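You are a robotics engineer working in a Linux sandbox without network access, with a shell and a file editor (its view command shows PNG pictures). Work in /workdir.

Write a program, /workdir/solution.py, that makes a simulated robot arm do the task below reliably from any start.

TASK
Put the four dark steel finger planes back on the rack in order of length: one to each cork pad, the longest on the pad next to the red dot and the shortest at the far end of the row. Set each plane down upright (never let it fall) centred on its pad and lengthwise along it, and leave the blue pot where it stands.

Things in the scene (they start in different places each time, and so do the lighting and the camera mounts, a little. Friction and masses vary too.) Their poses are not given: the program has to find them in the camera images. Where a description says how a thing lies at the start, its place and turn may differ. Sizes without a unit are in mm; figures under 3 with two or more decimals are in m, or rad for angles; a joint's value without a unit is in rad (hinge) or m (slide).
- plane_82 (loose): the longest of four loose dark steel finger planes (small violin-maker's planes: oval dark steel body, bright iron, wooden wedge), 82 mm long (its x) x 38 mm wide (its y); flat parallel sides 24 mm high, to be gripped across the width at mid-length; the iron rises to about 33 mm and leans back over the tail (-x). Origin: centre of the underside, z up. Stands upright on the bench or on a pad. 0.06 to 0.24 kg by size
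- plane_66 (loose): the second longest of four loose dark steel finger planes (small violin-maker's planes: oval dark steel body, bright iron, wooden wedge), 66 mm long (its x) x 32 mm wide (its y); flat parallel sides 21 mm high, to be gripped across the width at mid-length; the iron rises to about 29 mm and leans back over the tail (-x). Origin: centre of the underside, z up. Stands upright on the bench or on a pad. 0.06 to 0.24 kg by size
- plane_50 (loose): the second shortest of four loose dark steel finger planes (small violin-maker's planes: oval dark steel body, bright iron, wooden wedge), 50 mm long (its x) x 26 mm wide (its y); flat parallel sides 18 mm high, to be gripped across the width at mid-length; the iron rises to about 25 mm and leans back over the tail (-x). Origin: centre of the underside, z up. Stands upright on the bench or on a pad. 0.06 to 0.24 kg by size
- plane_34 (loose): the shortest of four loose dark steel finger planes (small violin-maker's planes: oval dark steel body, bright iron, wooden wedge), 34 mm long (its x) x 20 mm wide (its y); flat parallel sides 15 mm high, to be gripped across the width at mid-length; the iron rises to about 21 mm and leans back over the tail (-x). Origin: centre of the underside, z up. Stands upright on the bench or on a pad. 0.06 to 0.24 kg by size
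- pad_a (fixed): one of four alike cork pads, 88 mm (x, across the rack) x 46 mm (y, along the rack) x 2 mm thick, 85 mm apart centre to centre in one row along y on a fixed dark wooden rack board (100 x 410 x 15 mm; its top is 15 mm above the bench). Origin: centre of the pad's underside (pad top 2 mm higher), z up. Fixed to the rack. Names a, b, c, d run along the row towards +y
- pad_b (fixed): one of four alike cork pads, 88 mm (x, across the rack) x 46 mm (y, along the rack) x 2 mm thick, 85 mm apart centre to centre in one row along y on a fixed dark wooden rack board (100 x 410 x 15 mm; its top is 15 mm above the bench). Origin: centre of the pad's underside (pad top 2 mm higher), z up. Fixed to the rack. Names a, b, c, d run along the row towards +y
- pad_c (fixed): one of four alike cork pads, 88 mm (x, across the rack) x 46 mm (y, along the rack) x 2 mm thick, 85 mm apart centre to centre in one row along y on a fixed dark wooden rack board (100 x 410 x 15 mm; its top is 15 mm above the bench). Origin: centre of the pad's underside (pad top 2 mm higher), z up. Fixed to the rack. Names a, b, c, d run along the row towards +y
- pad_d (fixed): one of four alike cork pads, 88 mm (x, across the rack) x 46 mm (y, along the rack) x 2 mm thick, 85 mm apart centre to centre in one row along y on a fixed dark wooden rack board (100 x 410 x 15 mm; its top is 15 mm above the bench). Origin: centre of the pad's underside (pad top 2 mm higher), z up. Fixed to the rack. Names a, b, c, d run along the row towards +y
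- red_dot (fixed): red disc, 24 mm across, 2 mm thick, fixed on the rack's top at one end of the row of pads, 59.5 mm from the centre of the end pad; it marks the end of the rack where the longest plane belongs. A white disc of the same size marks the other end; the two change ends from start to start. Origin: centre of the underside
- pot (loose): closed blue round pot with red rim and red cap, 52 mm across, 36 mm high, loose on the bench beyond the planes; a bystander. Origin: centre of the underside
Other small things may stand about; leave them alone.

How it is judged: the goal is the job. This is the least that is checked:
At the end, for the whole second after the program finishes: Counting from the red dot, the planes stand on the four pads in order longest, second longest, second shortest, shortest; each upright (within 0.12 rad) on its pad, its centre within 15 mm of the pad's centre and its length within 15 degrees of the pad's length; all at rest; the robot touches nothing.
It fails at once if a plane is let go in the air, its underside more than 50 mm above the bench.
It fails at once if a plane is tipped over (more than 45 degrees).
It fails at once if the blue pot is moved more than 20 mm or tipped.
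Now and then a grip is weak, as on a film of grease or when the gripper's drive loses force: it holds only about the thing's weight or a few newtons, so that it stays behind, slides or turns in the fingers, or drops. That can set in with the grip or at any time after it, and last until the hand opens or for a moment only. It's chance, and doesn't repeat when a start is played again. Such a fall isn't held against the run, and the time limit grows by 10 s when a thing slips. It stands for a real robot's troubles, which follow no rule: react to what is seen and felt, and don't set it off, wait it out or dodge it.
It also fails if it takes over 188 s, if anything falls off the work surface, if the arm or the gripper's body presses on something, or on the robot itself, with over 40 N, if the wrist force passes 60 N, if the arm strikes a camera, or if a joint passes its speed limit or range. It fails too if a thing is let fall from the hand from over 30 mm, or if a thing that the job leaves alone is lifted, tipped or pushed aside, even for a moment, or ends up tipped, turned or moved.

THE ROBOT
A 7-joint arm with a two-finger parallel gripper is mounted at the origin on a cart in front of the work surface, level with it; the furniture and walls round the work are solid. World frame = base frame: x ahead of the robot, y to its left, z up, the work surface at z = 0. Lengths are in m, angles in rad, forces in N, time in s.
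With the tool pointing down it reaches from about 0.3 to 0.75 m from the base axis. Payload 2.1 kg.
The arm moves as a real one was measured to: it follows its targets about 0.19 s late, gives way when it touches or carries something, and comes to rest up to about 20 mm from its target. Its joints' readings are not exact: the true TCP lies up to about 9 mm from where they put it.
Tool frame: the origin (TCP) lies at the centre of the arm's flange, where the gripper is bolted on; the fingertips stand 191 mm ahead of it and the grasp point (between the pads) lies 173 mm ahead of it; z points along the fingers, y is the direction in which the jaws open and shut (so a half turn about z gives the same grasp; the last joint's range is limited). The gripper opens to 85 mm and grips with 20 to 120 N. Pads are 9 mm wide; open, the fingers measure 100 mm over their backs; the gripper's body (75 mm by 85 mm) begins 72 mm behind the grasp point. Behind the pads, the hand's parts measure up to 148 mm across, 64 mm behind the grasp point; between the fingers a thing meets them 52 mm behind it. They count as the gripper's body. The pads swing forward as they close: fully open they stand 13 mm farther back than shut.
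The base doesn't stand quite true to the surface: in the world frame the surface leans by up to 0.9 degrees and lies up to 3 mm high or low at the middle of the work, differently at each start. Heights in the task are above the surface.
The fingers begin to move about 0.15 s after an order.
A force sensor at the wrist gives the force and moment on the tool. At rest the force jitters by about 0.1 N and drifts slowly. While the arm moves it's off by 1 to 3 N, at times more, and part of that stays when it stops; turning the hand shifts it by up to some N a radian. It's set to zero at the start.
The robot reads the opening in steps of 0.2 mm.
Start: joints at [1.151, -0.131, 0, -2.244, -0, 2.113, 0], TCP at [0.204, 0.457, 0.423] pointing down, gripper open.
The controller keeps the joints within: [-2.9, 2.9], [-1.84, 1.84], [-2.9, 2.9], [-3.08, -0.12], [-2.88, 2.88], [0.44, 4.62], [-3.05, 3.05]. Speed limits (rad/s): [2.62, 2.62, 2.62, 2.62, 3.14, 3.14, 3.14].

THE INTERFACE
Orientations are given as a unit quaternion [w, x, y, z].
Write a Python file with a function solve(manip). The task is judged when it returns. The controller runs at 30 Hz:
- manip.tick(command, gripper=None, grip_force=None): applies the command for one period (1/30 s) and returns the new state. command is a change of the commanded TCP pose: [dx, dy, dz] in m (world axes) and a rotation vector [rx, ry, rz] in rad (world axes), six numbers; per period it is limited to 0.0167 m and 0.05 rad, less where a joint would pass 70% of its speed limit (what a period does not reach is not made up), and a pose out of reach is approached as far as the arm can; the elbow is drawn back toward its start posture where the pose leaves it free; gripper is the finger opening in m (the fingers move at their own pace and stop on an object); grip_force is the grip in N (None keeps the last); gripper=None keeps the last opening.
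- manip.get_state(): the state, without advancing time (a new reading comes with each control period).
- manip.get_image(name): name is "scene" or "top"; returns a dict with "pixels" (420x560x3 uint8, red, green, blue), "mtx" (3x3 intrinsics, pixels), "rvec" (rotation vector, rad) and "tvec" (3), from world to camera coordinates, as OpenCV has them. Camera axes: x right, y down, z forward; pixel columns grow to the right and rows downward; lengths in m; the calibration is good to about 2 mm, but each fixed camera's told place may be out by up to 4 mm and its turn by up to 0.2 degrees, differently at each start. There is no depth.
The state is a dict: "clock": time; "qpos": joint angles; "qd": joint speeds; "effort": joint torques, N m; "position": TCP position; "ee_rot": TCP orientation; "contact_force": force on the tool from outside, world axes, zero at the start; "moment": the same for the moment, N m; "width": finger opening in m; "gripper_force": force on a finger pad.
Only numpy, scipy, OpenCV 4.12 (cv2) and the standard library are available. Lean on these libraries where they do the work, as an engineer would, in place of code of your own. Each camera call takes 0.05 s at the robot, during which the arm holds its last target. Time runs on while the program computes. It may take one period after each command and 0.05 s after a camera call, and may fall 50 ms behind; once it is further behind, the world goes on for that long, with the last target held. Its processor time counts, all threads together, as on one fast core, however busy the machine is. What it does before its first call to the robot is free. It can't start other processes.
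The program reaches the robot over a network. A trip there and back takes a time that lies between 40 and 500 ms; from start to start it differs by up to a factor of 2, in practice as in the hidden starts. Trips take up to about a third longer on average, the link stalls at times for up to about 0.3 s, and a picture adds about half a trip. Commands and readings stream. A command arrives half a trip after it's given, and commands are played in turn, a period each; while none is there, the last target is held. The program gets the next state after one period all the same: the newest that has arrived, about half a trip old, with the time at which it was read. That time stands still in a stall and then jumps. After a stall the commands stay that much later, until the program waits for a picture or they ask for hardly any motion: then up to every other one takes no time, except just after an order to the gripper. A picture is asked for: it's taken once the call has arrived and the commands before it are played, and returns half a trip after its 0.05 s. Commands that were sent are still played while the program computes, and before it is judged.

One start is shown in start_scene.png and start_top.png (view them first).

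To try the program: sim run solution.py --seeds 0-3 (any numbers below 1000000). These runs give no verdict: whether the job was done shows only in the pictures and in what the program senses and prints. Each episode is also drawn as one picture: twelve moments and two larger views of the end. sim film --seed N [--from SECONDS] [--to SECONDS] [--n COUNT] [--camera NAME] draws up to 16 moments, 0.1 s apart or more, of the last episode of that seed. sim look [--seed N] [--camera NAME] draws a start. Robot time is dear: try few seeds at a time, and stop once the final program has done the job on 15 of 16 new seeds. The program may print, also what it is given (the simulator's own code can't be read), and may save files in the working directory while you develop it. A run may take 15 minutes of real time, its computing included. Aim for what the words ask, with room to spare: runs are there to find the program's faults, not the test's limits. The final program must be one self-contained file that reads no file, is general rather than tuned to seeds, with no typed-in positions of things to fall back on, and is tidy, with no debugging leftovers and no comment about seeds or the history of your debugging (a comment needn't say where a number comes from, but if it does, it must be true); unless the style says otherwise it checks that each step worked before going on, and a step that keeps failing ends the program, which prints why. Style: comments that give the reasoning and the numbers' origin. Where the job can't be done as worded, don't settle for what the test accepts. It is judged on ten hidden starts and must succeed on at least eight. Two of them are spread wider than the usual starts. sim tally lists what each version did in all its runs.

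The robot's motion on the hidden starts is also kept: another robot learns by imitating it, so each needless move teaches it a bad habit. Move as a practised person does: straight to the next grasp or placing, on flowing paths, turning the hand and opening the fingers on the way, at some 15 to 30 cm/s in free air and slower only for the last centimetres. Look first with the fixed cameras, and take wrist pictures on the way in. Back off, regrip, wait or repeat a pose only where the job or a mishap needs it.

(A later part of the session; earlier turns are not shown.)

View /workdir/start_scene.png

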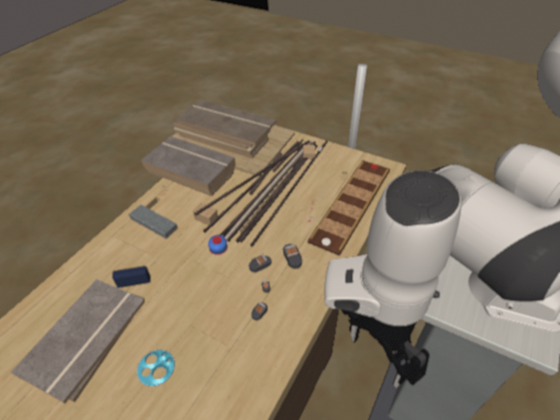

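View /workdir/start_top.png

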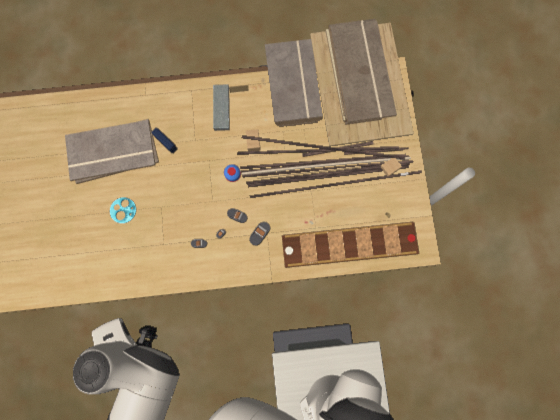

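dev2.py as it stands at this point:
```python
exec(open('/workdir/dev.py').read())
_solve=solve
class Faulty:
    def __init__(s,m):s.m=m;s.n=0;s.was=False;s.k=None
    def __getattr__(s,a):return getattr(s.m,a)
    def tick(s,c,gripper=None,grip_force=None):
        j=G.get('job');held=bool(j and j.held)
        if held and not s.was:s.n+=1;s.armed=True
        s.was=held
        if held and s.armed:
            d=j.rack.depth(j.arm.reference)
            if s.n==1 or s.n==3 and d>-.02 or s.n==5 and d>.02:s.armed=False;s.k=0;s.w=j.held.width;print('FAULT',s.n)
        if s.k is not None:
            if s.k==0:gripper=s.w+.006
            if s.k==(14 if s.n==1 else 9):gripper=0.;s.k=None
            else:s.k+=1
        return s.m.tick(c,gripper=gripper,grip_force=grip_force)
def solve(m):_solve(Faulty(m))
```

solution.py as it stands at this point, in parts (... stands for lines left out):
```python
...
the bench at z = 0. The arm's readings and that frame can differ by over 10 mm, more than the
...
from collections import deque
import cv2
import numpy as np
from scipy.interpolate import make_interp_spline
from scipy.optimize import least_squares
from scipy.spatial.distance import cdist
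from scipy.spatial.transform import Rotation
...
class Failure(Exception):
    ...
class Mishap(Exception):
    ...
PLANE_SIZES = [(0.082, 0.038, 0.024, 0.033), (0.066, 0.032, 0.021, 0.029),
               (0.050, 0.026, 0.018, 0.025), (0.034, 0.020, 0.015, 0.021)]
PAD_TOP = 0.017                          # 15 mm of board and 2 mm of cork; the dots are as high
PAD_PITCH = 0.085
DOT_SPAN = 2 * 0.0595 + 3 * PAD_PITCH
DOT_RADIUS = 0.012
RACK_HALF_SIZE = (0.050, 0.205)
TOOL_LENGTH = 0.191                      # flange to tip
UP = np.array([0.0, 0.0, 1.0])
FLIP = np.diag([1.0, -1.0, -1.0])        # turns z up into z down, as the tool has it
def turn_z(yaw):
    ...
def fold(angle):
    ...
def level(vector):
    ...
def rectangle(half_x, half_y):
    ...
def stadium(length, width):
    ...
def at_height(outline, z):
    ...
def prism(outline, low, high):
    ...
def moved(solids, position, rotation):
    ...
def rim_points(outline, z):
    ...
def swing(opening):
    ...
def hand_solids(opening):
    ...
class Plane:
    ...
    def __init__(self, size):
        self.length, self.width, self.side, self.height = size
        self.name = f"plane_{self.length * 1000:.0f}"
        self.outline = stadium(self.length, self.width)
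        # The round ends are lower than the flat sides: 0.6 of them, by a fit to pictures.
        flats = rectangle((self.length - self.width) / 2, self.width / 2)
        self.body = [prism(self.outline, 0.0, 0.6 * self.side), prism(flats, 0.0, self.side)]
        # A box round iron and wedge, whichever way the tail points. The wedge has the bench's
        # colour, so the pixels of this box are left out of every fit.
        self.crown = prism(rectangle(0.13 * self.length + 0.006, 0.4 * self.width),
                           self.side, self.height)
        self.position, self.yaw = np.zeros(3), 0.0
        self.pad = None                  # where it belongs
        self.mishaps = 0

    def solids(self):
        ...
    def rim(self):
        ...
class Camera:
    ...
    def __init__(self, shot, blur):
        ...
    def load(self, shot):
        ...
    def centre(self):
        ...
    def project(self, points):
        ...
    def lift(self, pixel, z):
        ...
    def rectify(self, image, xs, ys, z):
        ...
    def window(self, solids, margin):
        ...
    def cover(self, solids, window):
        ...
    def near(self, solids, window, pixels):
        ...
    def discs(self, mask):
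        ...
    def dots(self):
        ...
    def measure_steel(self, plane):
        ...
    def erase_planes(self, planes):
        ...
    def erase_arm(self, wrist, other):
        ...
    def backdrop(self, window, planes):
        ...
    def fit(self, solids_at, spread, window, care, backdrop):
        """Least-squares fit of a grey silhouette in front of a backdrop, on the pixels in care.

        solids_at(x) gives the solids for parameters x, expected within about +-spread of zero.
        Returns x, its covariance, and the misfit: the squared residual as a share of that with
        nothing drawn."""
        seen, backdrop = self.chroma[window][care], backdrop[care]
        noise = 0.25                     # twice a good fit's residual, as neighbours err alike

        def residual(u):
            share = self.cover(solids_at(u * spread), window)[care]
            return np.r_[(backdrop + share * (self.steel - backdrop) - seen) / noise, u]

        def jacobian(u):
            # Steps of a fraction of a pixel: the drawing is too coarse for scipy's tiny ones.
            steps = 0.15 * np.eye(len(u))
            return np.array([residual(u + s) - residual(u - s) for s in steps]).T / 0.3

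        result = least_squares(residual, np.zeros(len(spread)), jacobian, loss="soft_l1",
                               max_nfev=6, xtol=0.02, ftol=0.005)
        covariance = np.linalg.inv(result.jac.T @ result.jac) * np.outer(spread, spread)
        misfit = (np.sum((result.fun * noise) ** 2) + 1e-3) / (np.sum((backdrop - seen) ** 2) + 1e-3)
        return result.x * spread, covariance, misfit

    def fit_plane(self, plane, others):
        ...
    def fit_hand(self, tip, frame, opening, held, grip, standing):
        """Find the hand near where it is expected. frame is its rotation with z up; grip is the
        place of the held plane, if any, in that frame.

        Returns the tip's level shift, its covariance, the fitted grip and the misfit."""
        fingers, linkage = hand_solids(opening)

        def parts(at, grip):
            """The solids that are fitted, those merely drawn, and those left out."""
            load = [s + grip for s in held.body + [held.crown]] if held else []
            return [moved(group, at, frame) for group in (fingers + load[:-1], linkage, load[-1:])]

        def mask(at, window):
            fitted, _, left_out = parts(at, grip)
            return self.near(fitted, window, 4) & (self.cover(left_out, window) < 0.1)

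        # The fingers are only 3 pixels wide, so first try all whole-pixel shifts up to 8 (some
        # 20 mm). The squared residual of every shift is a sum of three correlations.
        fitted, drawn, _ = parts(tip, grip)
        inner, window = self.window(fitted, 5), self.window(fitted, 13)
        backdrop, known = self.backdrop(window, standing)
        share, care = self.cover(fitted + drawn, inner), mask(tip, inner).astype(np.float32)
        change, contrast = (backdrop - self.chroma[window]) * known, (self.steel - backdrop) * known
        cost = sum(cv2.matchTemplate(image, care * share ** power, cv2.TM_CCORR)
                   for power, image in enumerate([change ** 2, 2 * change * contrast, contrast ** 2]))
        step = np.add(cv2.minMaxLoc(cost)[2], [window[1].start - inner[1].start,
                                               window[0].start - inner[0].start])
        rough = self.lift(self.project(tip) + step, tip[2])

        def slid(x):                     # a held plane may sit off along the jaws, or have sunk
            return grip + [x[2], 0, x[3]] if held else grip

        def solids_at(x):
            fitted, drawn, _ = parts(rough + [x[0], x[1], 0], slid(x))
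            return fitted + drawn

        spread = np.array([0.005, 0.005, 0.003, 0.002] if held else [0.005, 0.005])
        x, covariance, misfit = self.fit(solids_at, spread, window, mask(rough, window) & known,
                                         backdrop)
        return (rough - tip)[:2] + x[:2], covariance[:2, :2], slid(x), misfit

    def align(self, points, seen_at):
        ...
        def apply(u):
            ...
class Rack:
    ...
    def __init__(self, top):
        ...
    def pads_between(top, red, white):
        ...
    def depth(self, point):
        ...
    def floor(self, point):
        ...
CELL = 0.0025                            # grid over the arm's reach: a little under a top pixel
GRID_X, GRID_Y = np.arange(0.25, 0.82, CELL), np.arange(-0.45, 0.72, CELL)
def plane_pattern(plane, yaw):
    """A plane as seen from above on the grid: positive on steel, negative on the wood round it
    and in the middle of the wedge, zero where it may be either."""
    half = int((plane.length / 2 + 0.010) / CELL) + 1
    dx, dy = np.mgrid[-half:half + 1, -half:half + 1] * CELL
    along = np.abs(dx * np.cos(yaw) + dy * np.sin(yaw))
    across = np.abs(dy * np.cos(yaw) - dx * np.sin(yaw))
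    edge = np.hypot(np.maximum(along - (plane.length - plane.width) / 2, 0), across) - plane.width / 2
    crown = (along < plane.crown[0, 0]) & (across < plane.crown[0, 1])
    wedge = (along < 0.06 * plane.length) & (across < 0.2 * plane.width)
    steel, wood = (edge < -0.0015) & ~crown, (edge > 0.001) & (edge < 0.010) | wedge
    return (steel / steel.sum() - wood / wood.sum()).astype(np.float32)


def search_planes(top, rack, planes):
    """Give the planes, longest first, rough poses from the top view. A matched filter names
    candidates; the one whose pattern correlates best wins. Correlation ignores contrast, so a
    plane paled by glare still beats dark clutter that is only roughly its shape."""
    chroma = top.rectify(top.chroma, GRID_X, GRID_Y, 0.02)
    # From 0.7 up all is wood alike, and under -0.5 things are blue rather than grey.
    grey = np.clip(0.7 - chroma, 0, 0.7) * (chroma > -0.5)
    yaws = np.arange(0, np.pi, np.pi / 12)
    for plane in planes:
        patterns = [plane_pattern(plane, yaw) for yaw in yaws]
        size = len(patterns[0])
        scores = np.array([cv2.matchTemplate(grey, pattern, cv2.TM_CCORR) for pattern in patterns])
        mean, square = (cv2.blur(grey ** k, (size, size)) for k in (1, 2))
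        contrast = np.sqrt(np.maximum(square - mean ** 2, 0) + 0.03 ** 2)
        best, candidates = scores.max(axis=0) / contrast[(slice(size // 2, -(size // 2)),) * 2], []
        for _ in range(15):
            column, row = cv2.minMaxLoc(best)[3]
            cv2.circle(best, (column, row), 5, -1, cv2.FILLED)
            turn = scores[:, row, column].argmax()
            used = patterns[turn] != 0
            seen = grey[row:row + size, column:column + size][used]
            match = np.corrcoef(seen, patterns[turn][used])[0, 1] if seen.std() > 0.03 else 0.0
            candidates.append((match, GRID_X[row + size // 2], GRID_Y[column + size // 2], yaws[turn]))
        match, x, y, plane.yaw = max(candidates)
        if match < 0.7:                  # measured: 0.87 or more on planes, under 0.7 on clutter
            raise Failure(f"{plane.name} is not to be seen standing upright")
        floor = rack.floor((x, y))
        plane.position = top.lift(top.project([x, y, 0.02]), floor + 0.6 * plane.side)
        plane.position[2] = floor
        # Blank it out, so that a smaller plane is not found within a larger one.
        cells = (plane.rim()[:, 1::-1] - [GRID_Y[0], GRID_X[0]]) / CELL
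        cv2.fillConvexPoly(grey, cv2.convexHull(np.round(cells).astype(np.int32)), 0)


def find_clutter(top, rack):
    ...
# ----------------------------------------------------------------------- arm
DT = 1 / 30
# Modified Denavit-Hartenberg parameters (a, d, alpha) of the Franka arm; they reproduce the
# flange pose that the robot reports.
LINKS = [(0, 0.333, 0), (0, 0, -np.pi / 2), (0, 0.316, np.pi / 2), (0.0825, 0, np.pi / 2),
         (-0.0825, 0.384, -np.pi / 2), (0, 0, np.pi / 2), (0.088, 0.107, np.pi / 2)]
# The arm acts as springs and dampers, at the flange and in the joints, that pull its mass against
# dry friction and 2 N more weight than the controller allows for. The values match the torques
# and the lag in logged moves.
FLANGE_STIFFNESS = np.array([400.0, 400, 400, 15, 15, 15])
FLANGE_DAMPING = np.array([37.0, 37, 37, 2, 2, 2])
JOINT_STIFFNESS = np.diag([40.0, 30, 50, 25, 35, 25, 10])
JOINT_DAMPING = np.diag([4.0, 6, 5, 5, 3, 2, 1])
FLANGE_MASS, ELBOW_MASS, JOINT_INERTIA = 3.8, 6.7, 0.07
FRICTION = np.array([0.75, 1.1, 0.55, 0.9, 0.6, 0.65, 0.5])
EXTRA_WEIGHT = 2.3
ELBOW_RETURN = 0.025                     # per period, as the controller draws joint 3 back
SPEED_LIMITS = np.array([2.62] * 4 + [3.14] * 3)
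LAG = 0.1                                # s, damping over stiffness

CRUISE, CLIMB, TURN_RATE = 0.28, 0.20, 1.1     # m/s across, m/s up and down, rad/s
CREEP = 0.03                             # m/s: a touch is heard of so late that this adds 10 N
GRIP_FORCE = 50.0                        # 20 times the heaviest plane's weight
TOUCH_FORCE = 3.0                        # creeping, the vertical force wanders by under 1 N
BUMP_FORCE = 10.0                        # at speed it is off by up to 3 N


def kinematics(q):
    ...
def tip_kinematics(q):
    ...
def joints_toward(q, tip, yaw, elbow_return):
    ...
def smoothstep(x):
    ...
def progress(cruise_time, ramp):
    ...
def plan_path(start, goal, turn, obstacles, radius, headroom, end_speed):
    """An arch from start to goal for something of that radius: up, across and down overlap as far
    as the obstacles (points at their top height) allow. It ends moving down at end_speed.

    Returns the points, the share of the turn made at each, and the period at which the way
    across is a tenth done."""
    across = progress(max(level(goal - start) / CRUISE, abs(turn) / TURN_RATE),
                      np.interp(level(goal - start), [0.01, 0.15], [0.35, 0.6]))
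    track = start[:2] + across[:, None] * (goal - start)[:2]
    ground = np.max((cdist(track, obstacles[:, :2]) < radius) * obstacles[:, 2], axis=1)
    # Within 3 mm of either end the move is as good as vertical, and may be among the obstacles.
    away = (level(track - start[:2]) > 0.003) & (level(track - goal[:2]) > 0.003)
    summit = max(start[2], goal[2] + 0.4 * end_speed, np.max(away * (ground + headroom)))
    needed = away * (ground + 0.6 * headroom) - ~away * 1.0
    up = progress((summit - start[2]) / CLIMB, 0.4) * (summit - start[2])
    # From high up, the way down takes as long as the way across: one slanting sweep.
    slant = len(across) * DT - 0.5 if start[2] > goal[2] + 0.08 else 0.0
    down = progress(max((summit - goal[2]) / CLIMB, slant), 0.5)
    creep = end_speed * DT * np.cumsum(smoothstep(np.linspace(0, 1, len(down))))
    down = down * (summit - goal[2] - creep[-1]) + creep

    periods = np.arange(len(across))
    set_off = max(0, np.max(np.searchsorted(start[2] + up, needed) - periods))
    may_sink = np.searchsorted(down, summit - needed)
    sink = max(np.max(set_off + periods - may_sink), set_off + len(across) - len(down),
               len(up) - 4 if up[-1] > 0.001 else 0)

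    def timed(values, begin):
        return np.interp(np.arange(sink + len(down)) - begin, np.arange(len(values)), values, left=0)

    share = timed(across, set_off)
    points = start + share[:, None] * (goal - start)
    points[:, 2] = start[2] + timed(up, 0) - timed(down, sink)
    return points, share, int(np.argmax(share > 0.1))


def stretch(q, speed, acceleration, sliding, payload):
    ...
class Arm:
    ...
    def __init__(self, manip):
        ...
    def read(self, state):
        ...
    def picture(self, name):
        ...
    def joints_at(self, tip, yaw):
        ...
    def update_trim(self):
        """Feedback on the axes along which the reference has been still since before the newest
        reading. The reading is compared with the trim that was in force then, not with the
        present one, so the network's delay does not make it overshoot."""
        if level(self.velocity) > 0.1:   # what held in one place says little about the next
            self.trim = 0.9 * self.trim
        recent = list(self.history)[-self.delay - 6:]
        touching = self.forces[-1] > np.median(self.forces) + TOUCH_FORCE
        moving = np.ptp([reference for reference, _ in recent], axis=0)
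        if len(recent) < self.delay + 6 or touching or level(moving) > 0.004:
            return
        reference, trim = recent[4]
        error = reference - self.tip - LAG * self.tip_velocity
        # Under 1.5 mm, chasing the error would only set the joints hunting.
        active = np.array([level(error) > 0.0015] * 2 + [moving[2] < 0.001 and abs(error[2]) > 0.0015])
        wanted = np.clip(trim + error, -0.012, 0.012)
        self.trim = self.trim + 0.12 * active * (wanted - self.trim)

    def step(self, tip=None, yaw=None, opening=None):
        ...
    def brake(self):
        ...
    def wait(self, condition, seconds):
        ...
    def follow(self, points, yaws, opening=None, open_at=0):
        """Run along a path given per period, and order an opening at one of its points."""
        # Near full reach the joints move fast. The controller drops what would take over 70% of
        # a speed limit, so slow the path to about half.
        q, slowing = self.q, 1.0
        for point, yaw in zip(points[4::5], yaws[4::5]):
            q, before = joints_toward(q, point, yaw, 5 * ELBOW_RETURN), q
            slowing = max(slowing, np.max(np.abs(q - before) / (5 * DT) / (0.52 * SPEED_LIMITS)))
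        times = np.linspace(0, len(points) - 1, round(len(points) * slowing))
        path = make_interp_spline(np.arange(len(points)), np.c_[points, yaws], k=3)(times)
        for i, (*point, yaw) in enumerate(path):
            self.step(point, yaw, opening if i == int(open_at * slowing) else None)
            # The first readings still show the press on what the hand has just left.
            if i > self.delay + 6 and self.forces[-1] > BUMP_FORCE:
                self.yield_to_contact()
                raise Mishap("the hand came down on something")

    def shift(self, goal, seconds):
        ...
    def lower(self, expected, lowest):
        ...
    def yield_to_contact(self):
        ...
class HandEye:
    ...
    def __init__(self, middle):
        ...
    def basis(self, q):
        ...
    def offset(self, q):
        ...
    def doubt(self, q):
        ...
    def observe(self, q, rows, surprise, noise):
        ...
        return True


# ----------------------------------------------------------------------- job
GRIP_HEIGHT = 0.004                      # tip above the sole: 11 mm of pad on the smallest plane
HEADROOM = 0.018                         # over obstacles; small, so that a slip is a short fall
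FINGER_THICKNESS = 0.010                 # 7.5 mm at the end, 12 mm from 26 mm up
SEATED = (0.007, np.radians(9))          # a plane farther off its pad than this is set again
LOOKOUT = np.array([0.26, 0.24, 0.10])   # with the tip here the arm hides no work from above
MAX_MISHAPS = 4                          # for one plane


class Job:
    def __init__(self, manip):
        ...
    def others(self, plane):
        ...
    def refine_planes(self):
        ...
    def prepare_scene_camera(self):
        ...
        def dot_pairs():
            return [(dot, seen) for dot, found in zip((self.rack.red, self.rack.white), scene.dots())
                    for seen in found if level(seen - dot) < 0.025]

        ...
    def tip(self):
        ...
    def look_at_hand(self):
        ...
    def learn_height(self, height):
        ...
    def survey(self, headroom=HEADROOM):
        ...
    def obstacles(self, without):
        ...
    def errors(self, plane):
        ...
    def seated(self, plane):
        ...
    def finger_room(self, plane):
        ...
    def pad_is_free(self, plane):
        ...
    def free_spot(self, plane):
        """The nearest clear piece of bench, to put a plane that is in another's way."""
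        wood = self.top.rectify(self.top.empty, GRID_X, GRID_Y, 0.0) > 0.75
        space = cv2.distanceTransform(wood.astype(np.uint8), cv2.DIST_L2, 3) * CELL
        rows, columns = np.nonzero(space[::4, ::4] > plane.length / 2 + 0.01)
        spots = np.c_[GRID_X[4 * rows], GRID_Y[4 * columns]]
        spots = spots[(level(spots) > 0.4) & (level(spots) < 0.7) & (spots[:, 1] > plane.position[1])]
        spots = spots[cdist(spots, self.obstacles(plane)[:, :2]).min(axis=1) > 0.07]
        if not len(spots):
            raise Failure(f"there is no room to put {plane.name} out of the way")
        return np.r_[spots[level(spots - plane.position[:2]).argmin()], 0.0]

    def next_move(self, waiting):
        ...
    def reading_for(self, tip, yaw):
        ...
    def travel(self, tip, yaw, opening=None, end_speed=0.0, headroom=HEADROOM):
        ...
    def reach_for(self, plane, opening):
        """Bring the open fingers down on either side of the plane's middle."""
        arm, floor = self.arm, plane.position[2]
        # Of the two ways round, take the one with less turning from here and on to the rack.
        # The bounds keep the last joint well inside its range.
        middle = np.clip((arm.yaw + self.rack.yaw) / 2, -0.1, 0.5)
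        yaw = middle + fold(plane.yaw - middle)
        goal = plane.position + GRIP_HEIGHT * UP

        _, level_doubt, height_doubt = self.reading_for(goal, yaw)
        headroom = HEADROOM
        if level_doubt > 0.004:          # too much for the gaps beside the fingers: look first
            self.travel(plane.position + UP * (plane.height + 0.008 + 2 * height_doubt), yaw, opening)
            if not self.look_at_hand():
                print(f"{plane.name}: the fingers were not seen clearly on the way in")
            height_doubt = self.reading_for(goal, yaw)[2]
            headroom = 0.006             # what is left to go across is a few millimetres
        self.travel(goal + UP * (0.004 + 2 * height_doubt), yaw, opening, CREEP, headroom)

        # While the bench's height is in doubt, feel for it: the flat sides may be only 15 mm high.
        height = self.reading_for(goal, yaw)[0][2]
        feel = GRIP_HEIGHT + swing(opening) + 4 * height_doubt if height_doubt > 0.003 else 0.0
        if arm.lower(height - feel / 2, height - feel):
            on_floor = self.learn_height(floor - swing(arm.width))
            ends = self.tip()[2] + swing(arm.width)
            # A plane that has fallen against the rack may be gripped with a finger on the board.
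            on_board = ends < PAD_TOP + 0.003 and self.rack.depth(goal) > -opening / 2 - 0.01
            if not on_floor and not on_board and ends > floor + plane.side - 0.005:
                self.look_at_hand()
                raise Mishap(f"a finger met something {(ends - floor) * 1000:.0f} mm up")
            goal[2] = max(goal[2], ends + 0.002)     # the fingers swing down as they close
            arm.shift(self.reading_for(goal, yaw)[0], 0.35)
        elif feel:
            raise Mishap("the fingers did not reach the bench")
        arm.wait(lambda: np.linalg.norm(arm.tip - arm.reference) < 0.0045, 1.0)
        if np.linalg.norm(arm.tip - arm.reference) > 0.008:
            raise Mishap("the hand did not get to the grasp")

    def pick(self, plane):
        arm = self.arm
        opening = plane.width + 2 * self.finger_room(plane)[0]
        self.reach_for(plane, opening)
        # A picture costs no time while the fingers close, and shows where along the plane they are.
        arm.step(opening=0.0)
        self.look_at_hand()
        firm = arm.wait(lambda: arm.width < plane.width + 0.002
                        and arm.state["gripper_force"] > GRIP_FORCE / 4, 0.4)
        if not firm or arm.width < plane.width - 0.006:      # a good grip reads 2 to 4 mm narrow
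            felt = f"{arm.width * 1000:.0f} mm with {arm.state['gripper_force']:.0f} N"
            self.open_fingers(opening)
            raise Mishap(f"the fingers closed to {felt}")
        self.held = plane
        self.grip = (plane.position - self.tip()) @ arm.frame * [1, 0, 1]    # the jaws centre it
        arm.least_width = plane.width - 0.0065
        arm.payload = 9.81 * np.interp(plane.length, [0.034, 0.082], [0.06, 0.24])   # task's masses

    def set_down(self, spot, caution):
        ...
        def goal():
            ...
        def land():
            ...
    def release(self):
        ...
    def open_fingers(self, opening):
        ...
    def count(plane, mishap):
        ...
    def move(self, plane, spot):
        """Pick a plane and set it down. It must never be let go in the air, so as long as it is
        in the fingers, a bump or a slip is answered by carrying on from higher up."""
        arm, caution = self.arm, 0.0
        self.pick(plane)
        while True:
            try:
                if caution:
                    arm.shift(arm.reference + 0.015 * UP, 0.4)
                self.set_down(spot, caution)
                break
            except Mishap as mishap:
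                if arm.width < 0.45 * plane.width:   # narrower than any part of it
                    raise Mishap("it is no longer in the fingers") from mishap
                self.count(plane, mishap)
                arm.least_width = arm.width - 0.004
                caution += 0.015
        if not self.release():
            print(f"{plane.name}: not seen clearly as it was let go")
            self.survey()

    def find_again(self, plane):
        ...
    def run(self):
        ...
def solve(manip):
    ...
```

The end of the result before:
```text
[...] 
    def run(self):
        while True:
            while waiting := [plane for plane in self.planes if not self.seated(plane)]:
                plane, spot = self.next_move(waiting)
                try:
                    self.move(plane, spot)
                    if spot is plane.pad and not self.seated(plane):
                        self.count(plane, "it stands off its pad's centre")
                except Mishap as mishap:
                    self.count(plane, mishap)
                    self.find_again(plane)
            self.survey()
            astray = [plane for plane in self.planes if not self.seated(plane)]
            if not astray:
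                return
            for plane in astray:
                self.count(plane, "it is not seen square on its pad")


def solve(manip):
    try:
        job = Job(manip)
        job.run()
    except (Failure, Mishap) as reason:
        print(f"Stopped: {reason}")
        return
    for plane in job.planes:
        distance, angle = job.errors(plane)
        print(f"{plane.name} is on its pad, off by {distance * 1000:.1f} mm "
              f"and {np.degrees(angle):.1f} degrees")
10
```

```bash
cd /workdir; python3 - <<'E'
s=open('solution.py').read()
def rep(a,b):
    global s
    assert s.count(a)==1,(s.count(a),a)
    s=s.replace(a,b)
rep("""# dry friction and 2 N more weight than the controller allows for. The values match the torques
# and the lag in logged moves.""","""# dry friction and about 2 N more weight than the controller allows for. The values were matched
# to joint torques and positions recorded in motion; friction is set low, so as not to overshoot.""")
rep("# m/s: a touch is heard of so late that this adds 10 N","# m/s; a touch is heard of late, and builds up to 15 N")
rep("needed = away * (ground + 0.6 * headroom) - ~away * 1.0","needed = np.where(away, ground + 0.6 * headroom, -np.inf)")
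rep("""        return np.interp(np.arange(sink + len(down)) - begin, np.arange(len(values)), values, left=0)
""","""        return np.interp(np.arange(sink + len(down)), begin + np.arange(len(values)), values, 0)
""")
rep("""        touching = self.forces[-1] > np.median(self.forces) + TOUCH_FORCE
        moving = np.ptp([reference for reference, _ in recent], axis=0)
        if len(recent) < self.delay + 6 or touching or level(moving) > 0.004:
            return
""","""        moving = np.ptp([reference for reference, _ in recent], axis=0)
        touching = self.forces[-1] > np.median(self.forces) + TOUCH_FORCE
        # After a stall of the link the readings are older than thought, and show the arm arriving.
        arriving = level(self.tip_velocity) > 0.02
        if len(recent) < self.delay + 6 or level(moving) > 0.004 or touching or arriving:
            return
""")
rep("""        active = np.array([level(error) > 0.0015] * 2 + [moving[2] < 0.001 and abs(error[2]) > 0.0015])
""","""        active = np.array([level(error), level(error), abs(error[2])]) > 0.0015
        active[2] &= moving[2] < 0.001 and abs(self.tip_velocity[2]) < 0.01
""")
rep("""            # The first readings still show the press on what the hand has just left.
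            if i > self.delay + 6 and self.forces[-1] > BUMP_FORCE:
""","""            # On the way up, the readings may still show the press on what the hand has left.
            descending = point[2] < path[:i + 1, 2].max() - 0.002
            if descending and self.forces[-1] > BUMP_FORCE:
""")
rep("SEATED = (0.007, np.radians(9))          # a plane farther off its pad than this is set again",
    "# A plane farther off its pad than this is set again. The angle is generous because the top\n# camera gives that of the smallest plane, 11 pixels long, only to within about 6 degrees.\nSEATED = (0.007, np.radians(11))")
a=s.index("        # A picture costs no time while");b=s.index("        self.held = plane\n")
s=s[:a]+'''        if not self.close_on(plane, opening):
            self.count(plane, "the grip was not sound")
            if not self.close_on(plane, opening):
                raise Mishap("the grip was not sound the second time either")
'''+s[b:]
rep("    def pick(self, plane):\n",'''    def close_on(self, plane, opening):
        """Close the fingers. If they do not meet the plane's width firmly, open them again and
        return False."""
        arm = self.arm
        arm.step(opening=0.0)
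        self.look_at_hand()              # costs no time now, and shows where along it they are
        firm = arm.wait(lambda: arm.width < plane.width + 0.002
                        and arm.state["gripper_force"] > GRIP_FORCE / 4, 0.5)
        if firm and arm.width > plane.width - 0.006:         # a good grip reads 2 to 4 mm narrow
            return True
        self.open_fingers(opening)
        return False

    def pick(self, plane):
        """Get a grip on a plane, and note how it sits in the hand."""
''')
rep("""        arm.payload = 9.81 * np.interp(plane.length, [0.034, 0.082], [0.06, 0.24])   # task's masses
""","""        arm.payload = plane.weight
""")
rep("""        self.outline = stadium(self.length, self.width)
""","""        self.weight = 9.81 * np.interp(self.length, [0.034, 0.082], [0.06, 0.24])   # task's masses
        self.outline = stadium(self.length, self.width)
""")
rep("# narrower than any part of it","# narrower even than iron and wedge")
rep("""        spots = spots[(level(spots) > 0.4) & (level(spots) < 0.7) & (spots[:, 1] > plane.position[1])]
""","""        spots = spots[(level(spots) > 0.4) & (level(spots) < 0.7)]      # well within reach
""")
rep("""            self.travel(plane.position + UP * (plane.height + 0.008 + 2 * height_doubt), yaw, opening)
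""","""            above = UP * (plane.height + 0.008 + 2 * height_doubt)
            self.travel(plane.position + above, yaw, opening)
""")
rep("""        misfit = (np.sum((result.fun * noise) ** 2) + 1e-3) / (np.sum((backdrop - seen) ** 2) + 1e-3)
        return result.x * spread, covariance, misfit
""","""        left, at_first = np.sum((result.fun * noise) ** 2), np.sum((backdrop - seen) ** 2)
        return result.x * spread, covariance, (left + 1e-3) / (at_first + 1e-3)
""")
rep("""        cost = sum(cv2.matchTemplate(image, care * share ** power, cv2.TM_CCORR)
                   for power, image in enumerate([change ** 2, 2 * change * contrast, contrast ** 2]))
""","""        terms = [change ** 2, 2 * change * contrast, contrast ** 2]
        cost = sum(cv2.matchTemplate(term, care * share ** power, cv2.TM_CCORR)
                   for power, term in enumerate(terms))
""")
rep("""    edge = np.hypot(np.maximum(along - (plane.length - plane.width) / 2, 0), across) - plane.width / 2
""","""    radius = plane.width / 2
    edge = np.hypot(np.maximum(along - plane.length / 2 + radius, 0), across) - radius
""")
rep("""        size = len(patterns[0])
""","""        size, half = len(patterns[0]), len(patterns[0]) // 2
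""")
rep("contrast[(slice(size // 2, -(size // 2)),) * 2]","contrast[half:-half, half:-half]")
rep("GRID_X[row + size // 2], GRID_Y[column + size // 2]","GRID_X[row + half], GRID_Y[column + half]")
rep("""            return [(dot, seen) for dot, found in zip((self.rack.red, self.rack.white), scene.dots())
                    for seen in found if level(seen - dot) < 0.025]
""","""            dots = zip((self.rack.red, self.rack.white), scene.dots())
            return [(dot, seen) for dot, found in dots for seen in found
                    if level(seen - dot) < 0.025]
""")
open('solution.py','w').write(s)
E
awk 'length>100{print FILENAME": "FNR": "$0}' solution.py
cat > dev3.py <<'E'
exec(open('/workdir/dev.py').read())
_solve=solve
def solve(m):
    j=S.Job(m);a,b=j.planes[1:3];j.move(a,b.pad);j.move(b,a.pad);j.travel(np.array([.204,.457,.23]),1.151);j.arm.wait(lambda:False,.1);old=j.arm
    init=S.Arm.__init__
    def i2(s,m):init(s,m);s.sent_position=old.sent_position;s.sent_rotation=old.sent_rotation
    S.Arm.__init__=i2;print('=== fresh start with two planes on each other\'s pads');_solve(m)
E
sim run dev3.py --seeds 7 | grep -v ' obs \[.*True'
```

```text
solution.py: 1029:         """Carry the held plane to a spot and lower it until it stands, keeping higher by caution."""
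seed 7: stopped at 57.81 s: the program stopped with an error, or used up its computing time (57.81 s, 0.51 s of it while the program computed)
  peaks (forces smoothed over 0.04 s; joint_speed as a share of its limit): {'wrist_N': 15.39, 'joint_speed': 0.38}
  printed:
    Traceback (most recent call last):
      File "/workdir/dev3.py", line 7, in solve
        S.Arm.__init__=i2;print('=== fresh start with two planes on each other\'s pads');_solve(m)
                                                                                         ~~~~~~^^^
      File "<string>", line 32, in solve
    OSError: [Errno 27] File too large
      0.6 init cpu 0.73 delay 9 room [14.  14.  14.  12.1]
      3.9   hand shift [-9.6  3.8] sd [0.2 0.3] misfit 0.022 cpu 0.044 v [-0.1  4.5  1.4]
      5.4 lower True track [0.3 0.1 0. ] trim [-0.6  0.5  0. ] w 59.9 F 8.6  
      6.4   hand shift [-0.4  0. ] sd [0.2 0.3] misfit 0.041 cpu 0.032 v [ 0.  -1.9 -1. ]
      6.7 pick None track [ 1.8  1.3 -1.2] trim [-1.4 -0.3  1.6] w 29.6 F -0.5 [ 0.4 -0.  -2.7] plane_66
      9.4   hand shift [ 3.8 -4.8] sd [0.5 0.7] misfit 0.052 cpu 0.060 v [3.8 7.4 0.6]
     10.5 lower True track [ 1.3 -1.   0. ] trim [-1.3  1.1  0. ] w 29.6 F 5.2  
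     10.9   hand shift [ 0.2 -0.8] sd [0.5 0.7] misfit 0.049 cpu 0.040 v [-5.5  4.  -8.9]
     11.0 release True track [ 1.2 -0.5 -0.9] trim [-1.4  1.2  0. ] w 45.6 F 0.1 [-0.8 -0.  -2.7] 
     14.7 lower False track [-0.5  0.8  4.4] trim [ 0.  -0.2  0. ] w 54.1 F -0.3  
     15.3   hand shift [-1.2  1. ] sd [0.3 0.2] misfit 0.041 cpu 0.032 v [-0.7  0.4 -1.6]
     15.5 pick None track [ 1.6 -0.1 -0.9] trim [-0.2 -0.4  0. ] w 23.4 F 0.5 [-1.  -0.  -2.8] plane_50
     18.6 lower True track [ 1.2 -0.7  0. ] trim [-0.3  0.4  0. ] w 23.4 F 4.2  
     18.9   hand shift [-1.4  0.6] sd [0.6 0.6] misfit 0.055 cpu 0.040 v [-0.3 -0.7 -0.2]
     19.0 release True track [ 1.1 -0.6 -0.6] trim [-0.3  0.4  0. ] w 36.8 F -0.1 [-0.6 -0.  -2.8] 
    === fresh start with two planes on each other's pads
     23.0 init cpu 0.78 delay 8 room [14. 14. 14. 12.]
     25.5   hand shift [-7.3  2.8] sd [0.3 0.4] misfit 0.030 cpu 0.020 v [0.5 0.5 0.4]
     26.9 lower True track [ 0.9 -0.2  0. ] trim [-0.4  0.1  0. ] w 46.1 F 12.1  
     28.0   hand shift [ 1.8 -1.4] sd [0.3 0.5] misfit 0.028 cpu 0.032 v [-4.7  0.1 -0.6]
     28.1 pick None track [-0.3  0.5 -1.5] trim [-1.5  0.3  0.5] w 19.0 F 12.6 [-0.2  0.  -2.5] plane_34
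     31.0 lower True track [ 1.5 -0.7  0. ] trim [-0.1  0.8  0. ] w 17.1 F 3.8  
     31.4   hand shift [1.  1.9] sd [0.5 0.8] misfit 0.198 cpu 0.052 v [-3.5  0.2 -4.7]
     31.5 release True track [ 1.7 -0.8 -0.6] trim [-0.6  1.1  0. ] w 34.3 F -0.0 [ 0.2  0.  -2.5] 
     34.9 lower False track [-0.2  1.   4.3] trim [ 0.  -0.3  0. ] w 66.0 F -0.3  
     35.2   hand shift [-3.8  3.3] sd [0.4 0.4] misfit 0.034 cpu 0.024 v [ 0.9 -1.7 -0.6]
     35.4 pick None track [ 1.2  0.  -0.4] trim [-0.2 -0.1  0. ] w 35.9 F 0.2 [-0.2 -0.  -1. ] plane_82
     37.9 lower True track [ 0.5 -0.7  0. ] trim [-0.   0.2  0. ] w 35.9 F 9.7  
     38.3   hand shift [-0.7  1.7] sd [0.6 0.9] misfit 0.037 cpu 0.084 v [-2.3 -0.2 -6.3]
     38.4 release True track [ 0.4 -0.7 -0.7] trim [-0.   0.2  0. ] w 53.2 F 0.3 [-1.1 -0.  -1. ] 
     40.0 lower False track [ 0.1 -1.   5.2] trim [-0.1  0.5  0. ] w 54.1 F 0.5  
     40.4   hand shift [-2.1  1. ] sd [0.4 0.6] misfit 0.061 cpu 0.048 v [ 1.2 -1.6  1. ]
     40.7 pick None track [ 1.1 -0.4 -0.4] trim [-0.1  0.5  0. ] w 23.4 F -0.1 [-0.4  0.  -3.5] plane_50
     42.9 lower True track [2.3 1.5 0. ] trim [-0.9 -0.5  0. ] w 23.4 F 3.4  
     43.3   hand shift [-0.3 -0.2] sd [0.4 0.5] misfit 0.032 cpu 0.036 v [-9.8 -3.2 -9.7]
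     43.4 release True track [ 2.5  1.6 -0.9] trim [-1.5 -1.   0. ] w 39.3 F -0.1 [-0.8  0.  -3.5] 
     46.0 lower False track [ 1.  -1.1  5.5] trim [-0.6  0.9  0. ] w 59.9 F 0.8  
     46.6   hand shift [-1.1  1. ] sd [0.5 1. ] misfit 0.068 cpu 0.028 v [ 0.1  1.6 -0.4]
     46.8 pick None track [ 1.4 -0.4 -0.7] trim [-0.6  0.9  0. ] w 29.7 F 13.6 [-1.1  0.  -3.2] plane_66
     48.3 lower True track [1.  0.2 0. ] trim [-0.2  0.3  0. ] w 29.6 F 6.5  
     48.7   hand shift [ 0.9 -1.6] sd [0.5 0.8] misfit 0.065 cpu 0.052 v [-8.4  0.3 -9.4]
     48.8 release True track [ 1.1  0.2 -0.8] trim [-0.2  0.3  0. ] w 43.0 F -0.1 [-2.5  0.  -3.2] 
     51.0 lower False track [0.1 0.7 5.9] trim [-0.  -0.3  0. ] w 54.1 F -0.8  
     51.4   hand shift [-0.6 -0.3] sd [0.3 0.4] misfit 0.048 cpu 0.040 v [-1.   0.5 -0.7]
     51.6 pick None track [ 1.4  0.7 -0.5] trim [-0.  -0.3  0. ] w 23.4 F 0.8 [-1.2 -0.  -3.4] plane_50
     54.4 lower True track [ 2.1 -0.9  0. ] trim [-1.4  1.2  0. ] w 25.1 F 3.6  
     54.7   hand shift [-0.1 -1. ] sd [0.6 0.9] misfit 0.107 cpu 0.036 v [ 0.4 -0.1  0.4]
     55.0 release True track [ 2.6 -1.1 -1.2] trim [-2.6  1.8  0. ] w 43.9 F -0.1 [-0.5 -0.  -3.4] 
     57.7 survey [array([ 0.4, -1.4, -0.6]), array([ 1.2, -0.6, -0.2]), array([ 4.3, -1.3, -0.7]), array([ 3.6,  2.1, -0.3])]
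    plane_82 is on its pad, off by 1.5 mm and 0.6 degrees
    plane_66 is on its pad, off by 1.3 mm and 0.2 degrees
    plane_50 is on its pad, off by 4.5 mm and 0.7 degrees
    plane_34 is on its pad, off by 4.2 mm and 0.3 degrees
    log b015c7
seed 7 drawn, picture: /workdir/pics/film_26_7.png
1 run
```

```bash
cd /workdir; sed -i 's/"""Carry the held plane to a spot and lower it until it stands, keeping higher by caution."""/"""Carry the held plane to a spot and lower it until it stands; caution is extra height."""/' solution.py; wc solution.py; grep -E '^\s*(def|class) ' solution.py | sort | uniq -d; grep -nE 'seed|CANDS|MODE|open\(' solution.py; sim run solution.py --seeds 2000-2007
```

```text
 1151  7543 60053 solution.py
    def __init__(self, manip):
seed 2000: ran (37.04 s, 0.33 s of it while the program computed)
  peaks (forces smoothed over 0.04 s; joint_speed as a share of its limit): {'wrist_N': 14.17, 'joint_speed': 0.49}
  printed:
    plane_82 is on its pad, off by 3.5 mm and 0.6 degrees
    plane_66 is on its pad, off by 2.8 mm and 0.7 degrees
    plane_50 is on its pad, off by 2.7 mm and 1.0 degrees
    plane_34 is on its pad, off by 2.7 mm and 1.8 degrees
seed 2001: ran (35.0 s, 0.38 s of it while the program computed)
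  peaks (forces smoothed over 0.04 s; joint_speed as a share of its limit): {'wrist_N': 11.37, 'joint_speed': 0.5}
  printed:
    plane_82 is on its pad, off by 3.9 mm and 0.4 degrees
    plane_66 is on its pad, off by 3.5 mm and 0.2 degrees
    plane_50 is on its pad, off by 3.1 mm and 0.8 degrees
    plane_34 is on its pad, off by 3.1 mm and 0.8 degrees
seed 2002: ran (33.33 s, 0.28 s of it while the program computed)
  peaks (forces smoothed over 0.04 s; joint_speed as a share of its limit): {'wrist_N': 8.45, 'joint_speed': 0.49}
  printed:
    plane_82 is on its pad, off by 1.6 mm and 0.9 degrees
    plane_66 is on its pad, off by 2.6 mm and 0.3 degrees
    plane_50 is on its pad, off by 2.5 mm and 0.3 degrees
    plane_34 is on its pad, off by 0.7 mm and 0.2 degrees
seed 2003: ran (35.52 s, 0.25 s of it while the program computed)
  peaks (forces smoothed over 0.04 s; joint_speed as a share of its limit): {'wrist_N': 12.95, 'joint_speed': 0.34}
  printed:
    plane_82 is on its pad, off by 1.5 mm and 0.6 degrees
    plane_66 is on its pad, off by 2.7 mm and 0.9 degrees
    plane_50 is on its pad, off by 3.7 mm and 1.3 degrees
    plane_34 is on its pad, off by 3.4 mm and 0.9 degrees
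seed 2004: ran (32.25 s, 0.45 s of it while the program computed)
  peaks (forces smoothed over 0.04 s; joint_speed as a share of its limit): {'wrist_N': 11.5, 'joint_speed': 0.45}
  printed:
    plane_82 is on its pad, off by 2.4 mm and 1.1 degrees
    plane_66 is on its pad, off by 2.0 mm and 0.9 degrees
    plane_50 is on its pad, off by 3.5 mm and 2.5 degrees
    plane_34 is on its pad, off by 4.0 mm and 0.9 degrees
seed 2005: ran (38.98 s, 0.33 s of it while the program computed)
  peaks (forces smoothed over 0.04 s; joint_speed as a share of its limit): {'wrist_N': 16.73, 'joint_speed': 0.39}
  printed:
    plane_82 is on its pad, off by 4.3 mm and 1.2 degrees
    plane_66 is on its pad, off by 2.1 mm and 1.5 degrees
    plane_50 is on its pad, off by 0.9 mm and 0.8 degrees
    plane_34 is on its pad, off by 2.6 mm and 1.0 degrees
seed 2006: ran (38.9 s, 0.31 s of it while the program computed)
  peaks (forces smoothed over 0.04 s; joint_speed as a share of its limit): {'wrist_N': 12.21, 'joint_speed': 0.45}
  printed:
    plane_66: it is no longer in the fingers
    plane_82 is on its pad, off by 3.4 mm and 0.3 degrees
    plane_66 is on its pad, off by 2.0 mm and 1.4 degrees
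    plane_50 is on its pad, off by 2.4 mm and 1.8 degrees
    plane_34 is on its pad, off by 3.8 mm and 1.4 degrees
seed 2007: ran (44.03 s, 0.38 s of it while the program computed)
  peaks (forces smoothed over 0.04 s; joint_speed as a share of its limit): {'wrist_N': 14.76, 'joint_speed': 0.39}
  printed:
    plane_82: it is not seen square on its pad
    plane_82 is on its pad, off by 2.1 mm and 0.2 degrees
    plane_66 is on its pad, off by 1.8 mm and 1.5 degrees
    plane_50 is on its pad, off by 2.3 mm and 1.1 degrees
    plane_34 is on its pad, off by 2.0 mm and 0.8 degrees
seed 2000 drawn, picture: /workdir/pics/film_34_2000.png
seed 2001 drawn, picture: /workdir/pics/film_34_2001.png
seed 2002 drawn, picture: /workdir/pics/film_34_2002.png
seed 2003 drawn, picture: /workdir/pics/film_34_2003.png
seed 2004 drawn, picture: /workdir/pics/film_34_2004.png
seed 2005 drawn, picture: /workdir/pics/film_34_2005.png
seed 2006 drawn, picture: /workdir/pics/film_34_2006.png
seed 2007 drawn, picture: /workdir/pics/film_34_2007.png
8 run
```

View /workdir/pics/film_34_2007.png

```bash
cd /workdir; sim film --seed 2007 --from 36.5 --to 37 --n 1 --camera top; sim film --seed 2007 --from 8 --to 14 --n 16;  ls -t pics | head -2
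```

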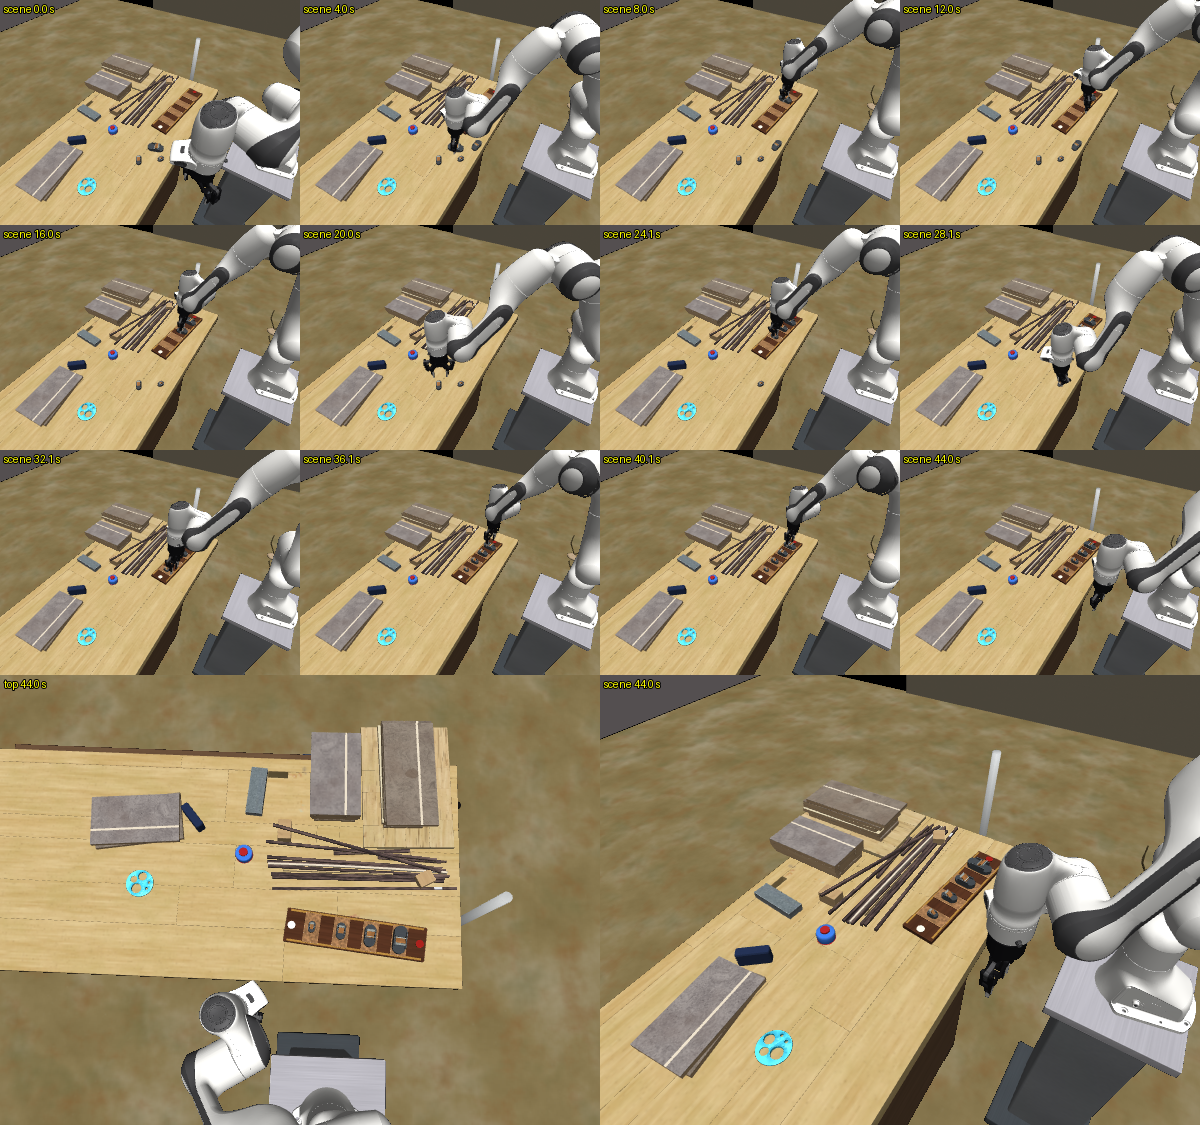

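```text
picture: /workdir/pics/part_3_2007.png
picture: /workdir/pics/part_4_2007.png
part_4_2007.png
part_3_2007.png
```

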